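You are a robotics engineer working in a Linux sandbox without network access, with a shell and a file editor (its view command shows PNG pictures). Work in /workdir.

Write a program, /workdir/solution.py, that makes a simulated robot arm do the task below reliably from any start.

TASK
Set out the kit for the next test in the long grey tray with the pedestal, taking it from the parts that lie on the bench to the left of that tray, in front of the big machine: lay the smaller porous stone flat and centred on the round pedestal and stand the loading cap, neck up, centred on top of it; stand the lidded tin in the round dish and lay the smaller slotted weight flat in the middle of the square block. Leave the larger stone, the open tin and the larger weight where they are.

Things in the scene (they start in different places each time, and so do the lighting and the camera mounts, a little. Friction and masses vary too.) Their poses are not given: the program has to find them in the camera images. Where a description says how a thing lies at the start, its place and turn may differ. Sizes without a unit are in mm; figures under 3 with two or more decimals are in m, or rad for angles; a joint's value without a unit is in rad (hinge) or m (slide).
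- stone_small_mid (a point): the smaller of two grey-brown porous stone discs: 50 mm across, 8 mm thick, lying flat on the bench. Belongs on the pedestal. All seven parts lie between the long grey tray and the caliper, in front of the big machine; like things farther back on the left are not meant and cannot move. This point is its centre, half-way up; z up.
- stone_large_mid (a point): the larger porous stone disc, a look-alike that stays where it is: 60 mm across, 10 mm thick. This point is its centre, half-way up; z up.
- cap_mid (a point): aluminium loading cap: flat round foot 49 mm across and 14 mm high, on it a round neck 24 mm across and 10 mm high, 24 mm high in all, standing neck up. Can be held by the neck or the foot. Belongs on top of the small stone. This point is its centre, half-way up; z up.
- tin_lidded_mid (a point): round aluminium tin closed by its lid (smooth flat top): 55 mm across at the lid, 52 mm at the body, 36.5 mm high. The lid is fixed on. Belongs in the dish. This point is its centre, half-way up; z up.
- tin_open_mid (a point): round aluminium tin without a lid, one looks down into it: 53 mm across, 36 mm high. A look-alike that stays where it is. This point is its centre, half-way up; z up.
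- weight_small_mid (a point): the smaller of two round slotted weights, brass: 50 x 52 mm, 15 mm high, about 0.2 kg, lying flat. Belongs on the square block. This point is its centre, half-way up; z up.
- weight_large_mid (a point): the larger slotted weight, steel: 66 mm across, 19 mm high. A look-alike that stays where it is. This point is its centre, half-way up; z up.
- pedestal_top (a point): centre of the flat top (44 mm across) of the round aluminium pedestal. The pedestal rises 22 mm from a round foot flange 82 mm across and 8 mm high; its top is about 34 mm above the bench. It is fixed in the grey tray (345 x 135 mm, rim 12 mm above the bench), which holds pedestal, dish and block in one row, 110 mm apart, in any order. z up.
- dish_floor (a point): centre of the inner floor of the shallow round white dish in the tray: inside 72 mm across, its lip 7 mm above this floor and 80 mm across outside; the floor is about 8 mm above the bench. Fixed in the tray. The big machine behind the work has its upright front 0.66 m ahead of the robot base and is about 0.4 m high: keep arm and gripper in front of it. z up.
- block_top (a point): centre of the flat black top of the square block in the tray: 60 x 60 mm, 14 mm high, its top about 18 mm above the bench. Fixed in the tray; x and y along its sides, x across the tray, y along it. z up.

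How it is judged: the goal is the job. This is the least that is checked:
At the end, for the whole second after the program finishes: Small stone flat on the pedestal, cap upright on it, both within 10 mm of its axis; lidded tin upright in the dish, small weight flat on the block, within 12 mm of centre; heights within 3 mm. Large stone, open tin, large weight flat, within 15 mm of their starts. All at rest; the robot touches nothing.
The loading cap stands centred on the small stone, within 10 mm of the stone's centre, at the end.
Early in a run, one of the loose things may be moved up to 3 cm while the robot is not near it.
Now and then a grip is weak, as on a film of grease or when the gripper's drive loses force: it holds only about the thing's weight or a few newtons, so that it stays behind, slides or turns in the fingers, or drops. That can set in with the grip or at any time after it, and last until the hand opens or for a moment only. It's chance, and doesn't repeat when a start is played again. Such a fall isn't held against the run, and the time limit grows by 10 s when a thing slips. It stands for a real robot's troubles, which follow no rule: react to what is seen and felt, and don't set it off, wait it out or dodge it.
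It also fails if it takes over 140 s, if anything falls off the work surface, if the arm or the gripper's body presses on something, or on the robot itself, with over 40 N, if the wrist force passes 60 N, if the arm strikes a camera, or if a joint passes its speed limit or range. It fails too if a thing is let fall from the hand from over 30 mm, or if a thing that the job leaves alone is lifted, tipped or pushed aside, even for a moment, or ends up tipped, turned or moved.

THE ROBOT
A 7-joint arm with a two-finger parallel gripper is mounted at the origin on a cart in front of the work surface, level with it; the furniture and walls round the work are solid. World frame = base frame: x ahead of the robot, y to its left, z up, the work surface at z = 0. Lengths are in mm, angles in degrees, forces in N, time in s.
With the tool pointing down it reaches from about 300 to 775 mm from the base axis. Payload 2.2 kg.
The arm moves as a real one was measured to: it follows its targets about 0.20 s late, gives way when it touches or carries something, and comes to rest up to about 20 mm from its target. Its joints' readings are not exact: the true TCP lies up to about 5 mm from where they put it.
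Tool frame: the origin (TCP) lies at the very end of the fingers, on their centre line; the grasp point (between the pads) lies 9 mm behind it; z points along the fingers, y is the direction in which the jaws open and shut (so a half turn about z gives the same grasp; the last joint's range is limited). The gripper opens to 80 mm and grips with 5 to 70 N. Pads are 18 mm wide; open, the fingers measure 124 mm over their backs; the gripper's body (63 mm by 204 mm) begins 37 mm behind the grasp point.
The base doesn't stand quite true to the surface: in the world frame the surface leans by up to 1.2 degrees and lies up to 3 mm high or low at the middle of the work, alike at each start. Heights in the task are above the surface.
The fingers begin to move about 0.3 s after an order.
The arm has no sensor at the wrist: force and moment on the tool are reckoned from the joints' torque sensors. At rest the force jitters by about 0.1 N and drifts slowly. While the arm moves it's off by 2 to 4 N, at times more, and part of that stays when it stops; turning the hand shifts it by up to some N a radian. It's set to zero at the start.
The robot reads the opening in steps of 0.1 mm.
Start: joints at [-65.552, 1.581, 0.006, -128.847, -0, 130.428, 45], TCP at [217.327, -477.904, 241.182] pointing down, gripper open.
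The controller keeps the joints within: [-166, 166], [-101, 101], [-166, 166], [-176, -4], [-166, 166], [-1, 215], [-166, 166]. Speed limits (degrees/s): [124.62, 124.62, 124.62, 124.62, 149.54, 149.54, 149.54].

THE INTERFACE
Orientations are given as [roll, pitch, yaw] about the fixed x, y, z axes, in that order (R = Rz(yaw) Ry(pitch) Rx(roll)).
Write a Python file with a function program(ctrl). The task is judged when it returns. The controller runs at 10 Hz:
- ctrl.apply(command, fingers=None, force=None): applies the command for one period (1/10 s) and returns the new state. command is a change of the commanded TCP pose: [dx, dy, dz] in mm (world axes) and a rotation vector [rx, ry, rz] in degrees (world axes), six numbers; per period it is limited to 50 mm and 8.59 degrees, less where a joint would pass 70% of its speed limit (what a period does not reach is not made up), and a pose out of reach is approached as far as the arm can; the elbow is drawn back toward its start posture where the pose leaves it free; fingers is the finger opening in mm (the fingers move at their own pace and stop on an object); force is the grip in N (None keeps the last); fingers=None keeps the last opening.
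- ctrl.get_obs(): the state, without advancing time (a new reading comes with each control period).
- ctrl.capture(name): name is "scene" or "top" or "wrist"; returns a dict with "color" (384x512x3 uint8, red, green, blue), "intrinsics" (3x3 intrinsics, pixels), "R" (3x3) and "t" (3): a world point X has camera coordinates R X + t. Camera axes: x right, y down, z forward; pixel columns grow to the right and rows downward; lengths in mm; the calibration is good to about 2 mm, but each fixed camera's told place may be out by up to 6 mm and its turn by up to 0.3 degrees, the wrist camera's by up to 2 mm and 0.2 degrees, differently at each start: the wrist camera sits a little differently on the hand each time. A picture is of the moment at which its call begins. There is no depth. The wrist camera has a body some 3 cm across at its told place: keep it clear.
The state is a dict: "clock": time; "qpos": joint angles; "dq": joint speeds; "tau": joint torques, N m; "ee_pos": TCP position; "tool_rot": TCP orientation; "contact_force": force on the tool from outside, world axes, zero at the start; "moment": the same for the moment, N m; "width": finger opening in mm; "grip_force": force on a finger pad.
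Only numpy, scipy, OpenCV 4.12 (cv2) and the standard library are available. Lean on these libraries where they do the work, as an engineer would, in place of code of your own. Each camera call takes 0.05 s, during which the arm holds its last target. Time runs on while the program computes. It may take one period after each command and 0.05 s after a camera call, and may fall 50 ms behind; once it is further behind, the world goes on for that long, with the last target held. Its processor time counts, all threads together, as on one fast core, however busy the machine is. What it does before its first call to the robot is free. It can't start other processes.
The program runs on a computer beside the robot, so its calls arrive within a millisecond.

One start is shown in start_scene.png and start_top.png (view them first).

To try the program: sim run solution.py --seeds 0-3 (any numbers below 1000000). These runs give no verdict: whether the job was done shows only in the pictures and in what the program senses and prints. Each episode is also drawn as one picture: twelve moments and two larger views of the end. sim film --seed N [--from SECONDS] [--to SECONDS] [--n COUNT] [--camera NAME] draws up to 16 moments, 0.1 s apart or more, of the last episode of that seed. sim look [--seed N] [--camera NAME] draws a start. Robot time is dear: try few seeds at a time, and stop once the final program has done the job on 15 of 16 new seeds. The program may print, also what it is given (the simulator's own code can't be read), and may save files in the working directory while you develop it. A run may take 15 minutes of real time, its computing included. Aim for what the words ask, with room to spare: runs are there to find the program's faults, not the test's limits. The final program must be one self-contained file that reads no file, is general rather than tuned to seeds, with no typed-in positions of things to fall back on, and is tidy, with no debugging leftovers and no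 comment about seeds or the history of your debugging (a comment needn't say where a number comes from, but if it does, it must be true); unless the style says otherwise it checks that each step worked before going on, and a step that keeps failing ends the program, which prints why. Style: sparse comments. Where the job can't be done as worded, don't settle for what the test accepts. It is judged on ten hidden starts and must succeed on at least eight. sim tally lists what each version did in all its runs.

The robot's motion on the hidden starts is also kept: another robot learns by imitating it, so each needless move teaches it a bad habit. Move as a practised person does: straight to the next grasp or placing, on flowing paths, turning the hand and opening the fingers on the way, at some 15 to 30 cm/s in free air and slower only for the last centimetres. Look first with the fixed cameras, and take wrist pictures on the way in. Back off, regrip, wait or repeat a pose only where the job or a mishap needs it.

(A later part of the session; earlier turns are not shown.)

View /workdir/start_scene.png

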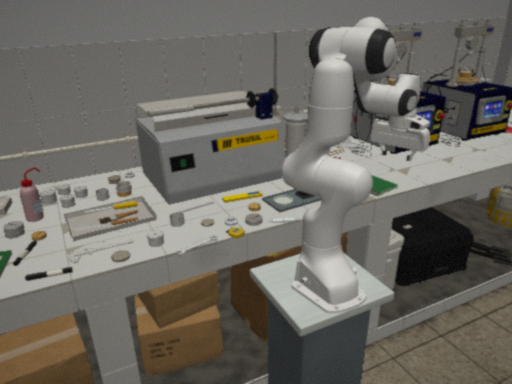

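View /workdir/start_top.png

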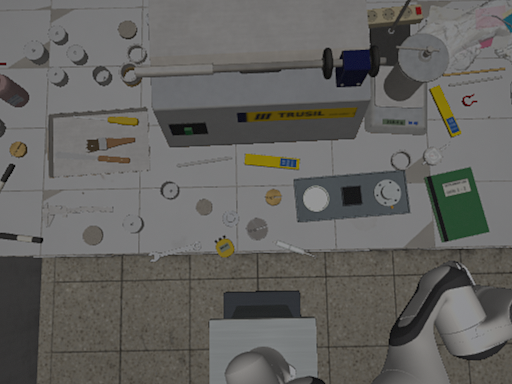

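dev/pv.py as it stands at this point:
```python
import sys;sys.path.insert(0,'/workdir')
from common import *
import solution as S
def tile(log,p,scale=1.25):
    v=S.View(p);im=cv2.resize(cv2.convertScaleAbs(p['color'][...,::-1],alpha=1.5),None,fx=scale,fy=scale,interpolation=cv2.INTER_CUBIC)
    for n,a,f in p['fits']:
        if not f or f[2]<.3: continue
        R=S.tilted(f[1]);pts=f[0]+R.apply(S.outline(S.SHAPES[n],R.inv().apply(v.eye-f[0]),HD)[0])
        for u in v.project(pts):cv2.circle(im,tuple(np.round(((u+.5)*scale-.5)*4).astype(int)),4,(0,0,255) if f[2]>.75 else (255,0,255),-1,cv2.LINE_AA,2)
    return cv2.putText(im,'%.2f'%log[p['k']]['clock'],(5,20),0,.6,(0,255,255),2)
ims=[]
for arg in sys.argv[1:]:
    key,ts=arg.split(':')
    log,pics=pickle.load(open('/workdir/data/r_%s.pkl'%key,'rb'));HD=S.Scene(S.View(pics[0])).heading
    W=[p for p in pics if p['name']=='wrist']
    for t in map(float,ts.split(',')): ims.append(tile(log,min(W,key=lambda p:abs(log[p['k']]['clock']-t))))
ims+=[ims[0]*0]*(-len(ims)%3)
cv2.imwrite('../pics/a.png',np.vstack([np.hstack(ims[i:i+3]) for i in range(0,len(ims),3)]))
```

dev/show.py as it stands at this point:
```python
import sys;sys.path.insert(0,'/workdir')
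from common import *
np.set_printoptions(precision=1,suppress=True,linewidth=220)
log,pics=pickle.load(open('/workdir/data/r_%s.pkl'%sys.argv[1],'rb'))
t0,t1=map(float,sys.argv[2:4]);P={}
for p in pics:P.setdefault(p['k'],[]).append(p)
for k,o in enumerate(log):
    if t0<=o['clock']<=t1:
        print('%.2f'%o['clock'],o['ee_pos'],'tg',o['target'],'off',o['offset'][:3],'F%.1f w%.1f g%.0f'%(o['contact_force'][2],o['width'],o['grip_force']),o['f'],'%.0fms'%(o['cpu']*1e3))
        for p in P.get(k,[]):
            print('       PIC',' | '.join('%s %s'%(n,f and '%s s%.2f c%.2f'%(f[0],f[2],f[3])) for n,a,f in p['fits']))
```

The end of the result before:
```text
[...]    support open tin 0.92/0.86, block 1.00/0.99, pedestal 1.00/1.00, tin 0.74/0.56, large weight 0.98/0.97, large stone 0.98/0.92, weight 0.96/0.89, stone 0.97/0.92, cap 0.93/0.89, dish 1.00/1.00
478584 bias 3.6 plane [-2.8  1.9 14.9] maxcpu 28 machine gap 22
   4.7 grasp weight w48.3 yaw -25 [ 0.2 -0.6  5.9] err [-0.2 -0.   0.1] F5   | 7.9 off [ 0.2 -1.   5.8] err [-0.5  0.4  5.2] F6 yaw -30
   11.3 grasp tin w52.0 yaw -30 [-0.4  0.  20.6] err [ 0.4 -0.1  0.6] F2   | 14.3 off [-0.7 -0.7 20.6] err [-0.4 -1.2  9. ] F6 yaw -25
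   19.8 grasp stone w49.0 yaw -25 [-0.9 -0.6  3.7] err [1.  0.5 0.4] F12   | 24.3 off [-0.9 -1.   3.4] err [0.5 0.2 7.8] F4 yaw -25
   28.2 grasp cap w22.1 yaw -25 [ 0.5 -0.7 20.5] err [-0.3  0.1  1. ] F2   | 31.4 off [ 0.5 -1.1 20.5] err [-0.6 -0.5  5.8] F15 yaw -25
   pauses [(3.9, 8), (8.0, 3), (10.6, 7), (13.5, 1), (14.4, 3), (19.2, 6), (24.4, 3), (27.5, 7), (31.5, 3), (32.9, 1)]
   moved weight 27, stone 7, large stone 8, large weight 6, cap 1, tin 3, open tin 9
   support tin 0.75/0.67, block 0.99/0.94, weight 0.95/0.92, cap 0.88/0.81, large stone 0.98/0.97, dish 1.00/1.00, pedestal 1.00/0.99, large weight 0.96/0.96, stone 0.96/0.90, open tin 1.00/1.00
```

```bash
cd /workdir/dev; python3 pv.py 508827:10.6,11.2,12.3 494352:27.3,28.9,36.2 481198:29,29.4,31.3;  python3 show.py 494352 25.6 29| cut -c1-300; python3 show.py 494352 33 36.6 | grep PIC| cut -c1-300; echo; python3 show.py 481198 28.6 31.4| cut -c1-250; echo; python3 show.py 481198 21 22.4;  python3 show.py 494352 18.5 19.8; sim tally | tail -2
```

View /workdir/pics/a.png

```text
25.61 [528.5 178.3  88.5] tg [531.3 216.2  79.9 -60. ] off [ 4.4 11.8 -2. ] F0.8 w46.0 g0 46 8ms
25.71 [530.4 199.6  83.8] tg [532.5 234.   71.6 -60. ] off [ 4.4 11.3 -2.7] F0.2 w46.0 g0 46 0ms
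25.81 [532.1 218.5  78.1] tg [533.4 246.6  60.9 -60. ] off [ 4.3 10.6 -3.1] F0.7 w46.0 g0 46 0ms
       PIC cap [533.8 256.5   0. ] s0.89 c0.93
25.96 [532.1 240.8  66.1] tg [533.7 252.9  49.2 -60. ] off [ 4.1  9.6 -3.7] F-0.0 w46.0 g0 46 9ms
26.06 [531.6 248.9  56.8] tg [533.8 255.8  38.3 -60. ] off [ 4.2  8.  -3.6] F2.2 w46.0 g0 46 0ms
26.16 [532.2 253.2  46.9] tg [533.9 256.8  29.7 -60. ] off [ 4.8  6.7 -3.4] F1.0 w46.0 g0 46 0ms
26.26 [533.3 255.4  37. ] tg [533.9 257.   24.2 -60. ] off [ 5.3  5.9 -3. ] F-0.2 w46.0 g0 46 0ms
26.36 [533.8 256.6  28.4] tg [533.9 257.   21.3 -60. ] off [ 5.4  5.6 -2.1] F0.9 w46.0 g0 46 0ms
26.46 [533.3 257.2  22.5] tg [533.9 256.9  20.1 -60. ] off [ 5.4  5.5 -0.8] F-0.2 w46.0 g0 46 0ms
26.56 [533.2 257.5  20.4] tg [533.9 256.9  19.8 -60. ] off [5.6 5.5 0.6] F0.6 w46.0 g0 46 0ms
26.66 [534.1 257.6  20.8] tg [533.9 256.9  19.8 -60. ] off [5.9 5.5 1.6] F0.6 w46.0 g0 0 0ms
26.76 [534.9 257.4  21.2] tg [533.9 256.9  19.8 -60. ] off [5.8 5.4 1.7] F0.7 w46.0 g0 0 0ms
26.86 [535.1 256.9  21.1] tg [533.9 256.9  19.8 -60. ] off [5.5 5.4 1.3] F0.7 w46.0 g0 0 0ms
26.96 [535.1 256.7  21. ] tg [533.9 256.9  19.8 -60. ] off [5.1 5.5 0.8] F0.6 w39.8 g0 0 0ms
27.06 [535.1 256.8  21. ] tg [533.9 256.9  19.8 -60. ] off [4.7 5.6 0.2] F0.3 w30.2 g0 0 0ms
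27.16 [535.  256.8  20.9] tg [533.9 256.9  19.8 -60. ] off [ 4.3  5.7 -0.3] F0.9 w22.3 g22 0 0ms
27.26 [535.  256.9  20.9] tg [533.9 256.9  19.8 -60. ] off [ 3.9  5.7 -0.7] F1.8 w22.3 g22 0 0ms
       PIC cap [534.5 257.7   0.1] s0.96 c0.65
27.41 [535.  257.   20.9] tg [533.9 256.9  22.3 -60. ] off [ 3.5  5.7 -1.1] F4.6 w22.3 g22 None 11ms
27.51 [535.1 257.   20.9] tg [533.8 256.5  27.1 -60. ] off [ 3.2  5.7 -1.4] F3.4 w22.3 g22 None 0ms
27.61 [535.3 257.3  21.6] tg [533.7 254.9  35.9 -60. ] off [ 2.8  5.7 -1.1] F2.6 w21.9 g22 None 0ms
27.71 [537.2 258.2  25.8] tg [533.5 251.   48.  -60. ] off [2.3 5.4 0.1] F8.7 w19.0 g13 None 1ms
27.81 [539.5 257.6  34.7] tg [532.9 242.9  61.4 -60. ] off [1.1 4.4 1.9] F-1.4 w3.1 g0 None 1ms
27.91 [538.4 252.9  45. ] tg [532.5 237.2  70.8 -60. ] off [-0.8  2.6  3.6] F-0.7 w0.4 g0 46 1ms
28.01 [535.8 246.   57.2] tg [532.2 235.3  78.8 -60. ] off [-2.5  1.   5.1] F-0.5 w0.4 g0 None 2ms
28.11 [534.2 240.   70.2] tg [531.9 236.1  86.  -60. ] off [-3.5  0.2  6. ] F-0.3 w0.4 g0 None 0ms
28.21 [533.3 236.8  81.1] tg [531.6 240.   93.9 -60. ] off [-4.   0.2  5.6] F-1.2 w6.6 g0 None 0ms
28.31 [532.5 236.4  88.7] tg [531.3 245.8 102.1 -60. ] off [-4.3  0.9  4.6] F-1.0 w16.2 g0 None 0ms
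28.41 [531.8 237.7  94.4] tg [531.1 251.5 109.2 -60. ] off [-4.5  1.9  3.8] F0.7 w26.1 g0 None 0ms
28.51 [529.9 241.5 100. ] tg [530.9 255.7 114.4 -60. ] off [-4.6  3.5  3.8] F-0.0 w36.1 g0 None 0ms
28.61 [528.4 247.4 106.7] tg [530.8 258.  117.4 -60. ] off [-4.1  5.1  4.4] F0.3 w44.3 g0 None 0ms
28.71 [528.3 253.3 113.4] tg [530.7 259.  118.8 -60. ] off [-3.2  6.1  4.8] F-0.3 w45.8 g0 None 0ms
28.81 [529.1 257.1 117.8] tg [530.7 259.3 119.5 -60. ] off [-2.4  6.2  4.6] F-0.3 w46.0 g0 None 0ms
28.91 [529.5 258.1 118.8] tg [530.7 259.2 119.7 -60. ] off [-1.8  6.   4. ] F-0.4 w46.0 g0 None 1ms
       PIC cap [537.6 257.8  -0.3] s0.78 c1.00 | cap [563.  163.3  37.3] s0.92 c0.73 | cap [563.  163.4  37.3] s0.97 c0.73 | cap [560.6 161.4  25.8] s0.54 c0.79 | cap [562.8 162.9  35.7] s1.00 c0.75 | cap [455.8 354.3  53.1] s0.41 c0.59 | cap [446.4 367.4  30.6] s0.34 c0.95 | cap [537.7 257.7  -0.1]
       PIC cap [557.9 161.5  24.8] s0.34 c1.00 | large stone [561.  157.3  -1.2] s1.00 c1.00
       PIC cap [559.6 160.1  19.2] s0.32 c1.00
       PIC cap [562.4 167.2  48.6] s0.17 c1.00
       PIC cap [558.3 161.3  24.9] s0.33 c1.00 | large stone [560.4 157.4  -1.1] s0.98 c1.00
       PIC cap [562.8 157.6  11.7] s0.45 c1.00
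       PIC cap [548.3 164.9  29.8] s0.80 c1.00
       PIC cap [548.6 164.6  29. ] s0.82 c1.00
       PIC cap [548.8 164.3  30.2] s0.82 c1.00 | large stone [560.4 157.5  -0.9] s0.98 c1.00
       PIC cap [547.8 164.2  33.6] s0.79 c1.00

28.66 [534.8 103.6  97.1] tg [539.2 144.4  86.3 -30. ] off [ 4.5 10.9  1. ] F-0.6 w46.0 g0 46 11ms
28.76 [536.8 127.1  92.2] tg [541.4 164.8  79.2 -30. ] off [ 4.6 10.8 -1. ] F1.6 w46.0 g0 46 0ms
28.86 [538.7 147.4  85.7] tg [543.1 180.4  69.7 -30. ] off [ 4.7 10.1 -2.3] F0.4 w46.0 g0 46 1ms
       PIC cap [545.8 199.    2. ] s0.93 c0.89
29.01 [542.  171.1  74. ] tg [544.4 190.6  58.5 -30. ] off [ 4.9  9.3 -3.2] F0.7 w46.0 g0 46 12ms
29.11 [543.3 181.6  65.8] tg [545.1 196.2  47.3 -30. ] off [ 4.8  8.3 -3.2] F1.1 w46.0 g0 46 0ms
29.21 [543.8 190.   56.7] tg [545.4 198.6  37.7 -30. ] off [ 4.8  7.7 -3.1] F1.0 w46.0 g0 46 1ms
29.31 [544.  196.8  46.7] tg [545.5 199.3  31.  -30. ] off [ 4.9  7.1 -3. ] F0.8 w46.0 g0 46 0ms
29.41 [544.1 200.5  36.9] tg [545.5 199.5  27.  -30. ] off [ 5.1  6.1 -2.7] F0.6 w46.0 g0 46 0ms
29.51 [544.3 200.7  29.2] tg [545.5 199.5  25.3 -30. ] off [ 5.5  5.  -1.7] F0.2 w46.0 g0 46 0ms
29.61 [544.8 199.5  25.3] tg [545.5 199.5  24.5 -30. ] off [ 5.9  4.5 -0.2] F-0.7 w46.0 g0 46 0ms
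29.71 [545.8 198.9  25.2] tg [545.5 199.5  24.5 -30. ] off [6.1 4.5 1.2] F0.5 w46.0 g0 0 1ms
29.81 [546.7 199.6  25.8] tg [545.5 199.5  24.5 -30. ] off [6.  4.9 1.6] F1.2 w46.0 g0 0 0ms
29.91 [546.5 200.3  25.8] tg [545.5 199.5  24.5 -30. ] off [5.7 5.  1.4] F1.1 w46.0 g0 0 0ms
30.01 [546.4 200.5  25.8] tg [545.5 199.5  24.5 -30. ] off [5.4 4.8 1. ] F1.4 w39.8 g0 0 0ms
30.11 [546.6 200.   25.7] tg [545.5 199.5  24.5 -30. ] off [5.1 4.5 0.5] F1.0 w30.2 g0 0 0ms
30.21 [546.8 199.3  25.7] tg [545.5 199.5  24.5 -30. ] off [ 4.7  4.4 -0. ] F0.9 w20.4 g0 0 0ms
30.31 [547.5 199.6  26.8] tg [545.5 199.5  24.5 -30. ] off [ 4.3  4.5 -0.5] F1.5 w10.5 g1 0 0ms
30.41 [547.5 200.3  27. ] tg [545.5 199.5  24.5 -30. ] off [ 3.6  4.5 -1.3] F1.5 w1.9 g1 0 0ms
30.51 [547.4 200.4  26.9] tg [545.5 199.5  24.5 -30. ] off [ 3.   4.2 -2.2] F2.7 w0.4 g1 0 0ms
30.61 [547.4 200.4  26.9] tg [545.5 199.5  24.5 -30. ] off [ 3.   4.2 -2.2] F3.0 w0.4 g1 46 0ms
30.71 [547.4 200.4  26.9] tg [545.5 199.5  24.5 -30. ] off [ 3.   4.2 -2.2] F3.5 w0.4 g2 46 1ms
30.81 [547.4 200.5  26.9] tg [545.5 199.5  24.5 -30. ] off [ 3.   4.2 -2.2] F4.2 w0.4 g2 46 0ms
30.91 [547.6 200.   26.8] tg [545.5 199.5  24.5 -30. ] off [ 3.   4.2 -2.2] F2.3 w6.6 g1 46 0ms
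31.01 [547.6 199.9  26.7] tg [545.5 199.5  24.5 -30. ] off [ 3.   4.2 -2.2] F2.9 w16.2 g1 46 0ms
31.11 [547.5 199.9  26.6] tg [545.5 199.5  24.5 -30. ] off [ 3.   4.2 -2.2] F2.8 w26.1 g1 46 0ms
31.21 [547.5 199.9  26.4] tg [545.5 199.5  24.5 -30. ] off [ 3.   4.2 -2.2] F2.7 w36.1 g1 46 0ms
31.31 [547.4 199.9  26.4] tg [545.5 199.5  24.5 -30. ] off [ 3.   4.2 -2.2] F3.0 w44.3 g1 46 0ms
       PIC cap [534.2 179.6   2.7] s0.92 c0.73

21.01 [403.6 281.   37.1] tg [402.7 283.9  21.2 -30. ] off [ 3.2  7.4 -5.3] F1.3 w72.0 g0 72 0ms
21.11 [402.1 283.5  27.5] tg [402.7 284.2  15.2 -30. ] off [ 3.   6.7 -4.6] F0.6 w72.0 g0 72 1ms
21.21 [401.1 285.1  19.7] tg [402.7 284.2  10.9 -30. ] off [ 3.1  6.2 -3.6] F-0.4 w72.0 g0 72 0ms
21.31 [401.2 285.6  14.4] tg [402.7 284.2   7.8 -30. ] off [ 3.7  5.7 -2.5] F1.1 w72.0 g0 72 0ms
21.41 [402.2 284.8  10.9] tg [402.7 284.3   5.1 -30. ] off [ 4.1  5.2 -1.7] F1.8 w72.0 g0 72 0ms
21.51 [403.  283.8   8.5] tg [402.7 284.3   2.6 -30. ] off [ 4.2  5.2 -1.4] F7.3 w72.0 g3 72 1ms
21.61 [403.  284.    8.3] tg [402.7 284.3   8.5 -30. ] off [ 4.1  5.4 -0. ] F10.4 w72.0 g5 0 0ms
21.71 [403.1 284.2   8.6] tg [402.7 284.3   8.5 -30. ] off [ 4.1  5.4 -0. ] F5.5 w72.0 g2 0 0ms
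21.81 [403.1 284.2   8.6] tg [402.7 284.3   8.5 -30. ] off [ 4.1  5.4 -0. ] F5.6 w72.0 g2 0 0ms
21.91 [403.5 283.6   8.5] tg [402.7 284.3   8.5 -30. ] off [ 4.1  5.4 -0. ] F1.2 w65.8 g0 0 0ms
22.01 [403.6 283.3   8.4] tg [402.7 284.3   8.5 -30. ] off [ 4.1  5.4 -0. ] F0.7 w56.3 g0 0 0ms
22.11 [403.5 283.5   8.3] tg [402.7 284.3   8.5 -30. ] off [ 4.1  5.4 -0. ] F1.4 w48.6 g22 0 0ms
22.21 [403.6 283.6   8.3] tg [402.7 284.3   8.5 -30. ] off [ 4.1  5.4 -0. ] F3.8 w48.5 g22 0 0ms
       PIC stone [401.9 284.1   2.3] s1.00 c0.74
22.36 [403.6 283.7   8.3] tg [402.7 284.1  11.1 -30. ] off [3.8 5.7 0.1] F3.5 w48.5 g22 None 11ms
18.56 [442.1  34.2  16.3] tg [443.8  33.    5.  -70. ] off [ 4.   4.  -1.7] F1.2 w72.0 g0 72 0ms
18.66 [443.9  33.9  11.3] tg [443.8  33.1   1.8 -70. ] off [ 4.6  3.4 -1.6] F0.8 w72.0 g0 72 0ms
18.76 [444.3  33.5   6.9] tg [443.8  33.1  -0.9 -70. ] off [ 4.5  3.1 -1.7] F0.8 w72.0 g0 72 0ms
18.86 [443.4  33.5   2.8] tg [443.8  33.1  -3.4 -70. ] off [ 4.3  3.1 -2. ] F0.7 w72.0 g0 72 1ms
18.96 [442.7  33.8  -0.4] tg [443.8  33.1  -5.9 -70. ] off [ 4.4  3.  -2.2] F25.2 w71.9 g13 72 0ms
19.06 [442.8  33.7  -0.2] tg [443.8  33.1  -0.4 -70. ] off [4.8 2.9 0.8] F8.9 w71.9 g4 0 0ms
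19.16 [442.8  33.7  -0.1] tg [443.8  33.1  -0.4 -70. ] off [4.8 2.9 0.8] F4.3 w71.9 g1 0 0ms
19.26 [442.8  33.7  -0.1] tg [443.8  33.1  -0.4 -70. ] off [4.8 2.9 0.8] F4.3 w71.9 g1 0 0ms
19.36 [443.7  33.6   0.2] tg [443.8  33.1  -0.4 -70. ] off [4.8 2.9 0.8] F0.8 w65.8 g0 0 0ms
19.46 [444.4  33.3   0.5] tg [443.8  33.1  -0.4 -70. ] off [4.8 2.9 0.8] F0.8 w56.3 g0 0 0ms
19.56 [444.6  33.1   0.5] tg [443.8  33.1  -0.4 -70. ] off [4.8 2.9 0.8] F0.9 w49.0 g22 0 0ms
19.66 [444.6  33.    0.5] tg [443.8  33.1  -0.4 -70. ] off [4.8 2.9 0.8] F1.2 w49.0 g22 0 0ms
       PIC stone [443.9  34.4  -3.9] s1.00 c0.78
version 4, dev/wrap.py: 8 runs, on seeds 0-7; peak wrist force 20 N, highest fall 0 mm, largest shift of a thing to be left alone 0 mm
The program as it stands hasn't run.
```

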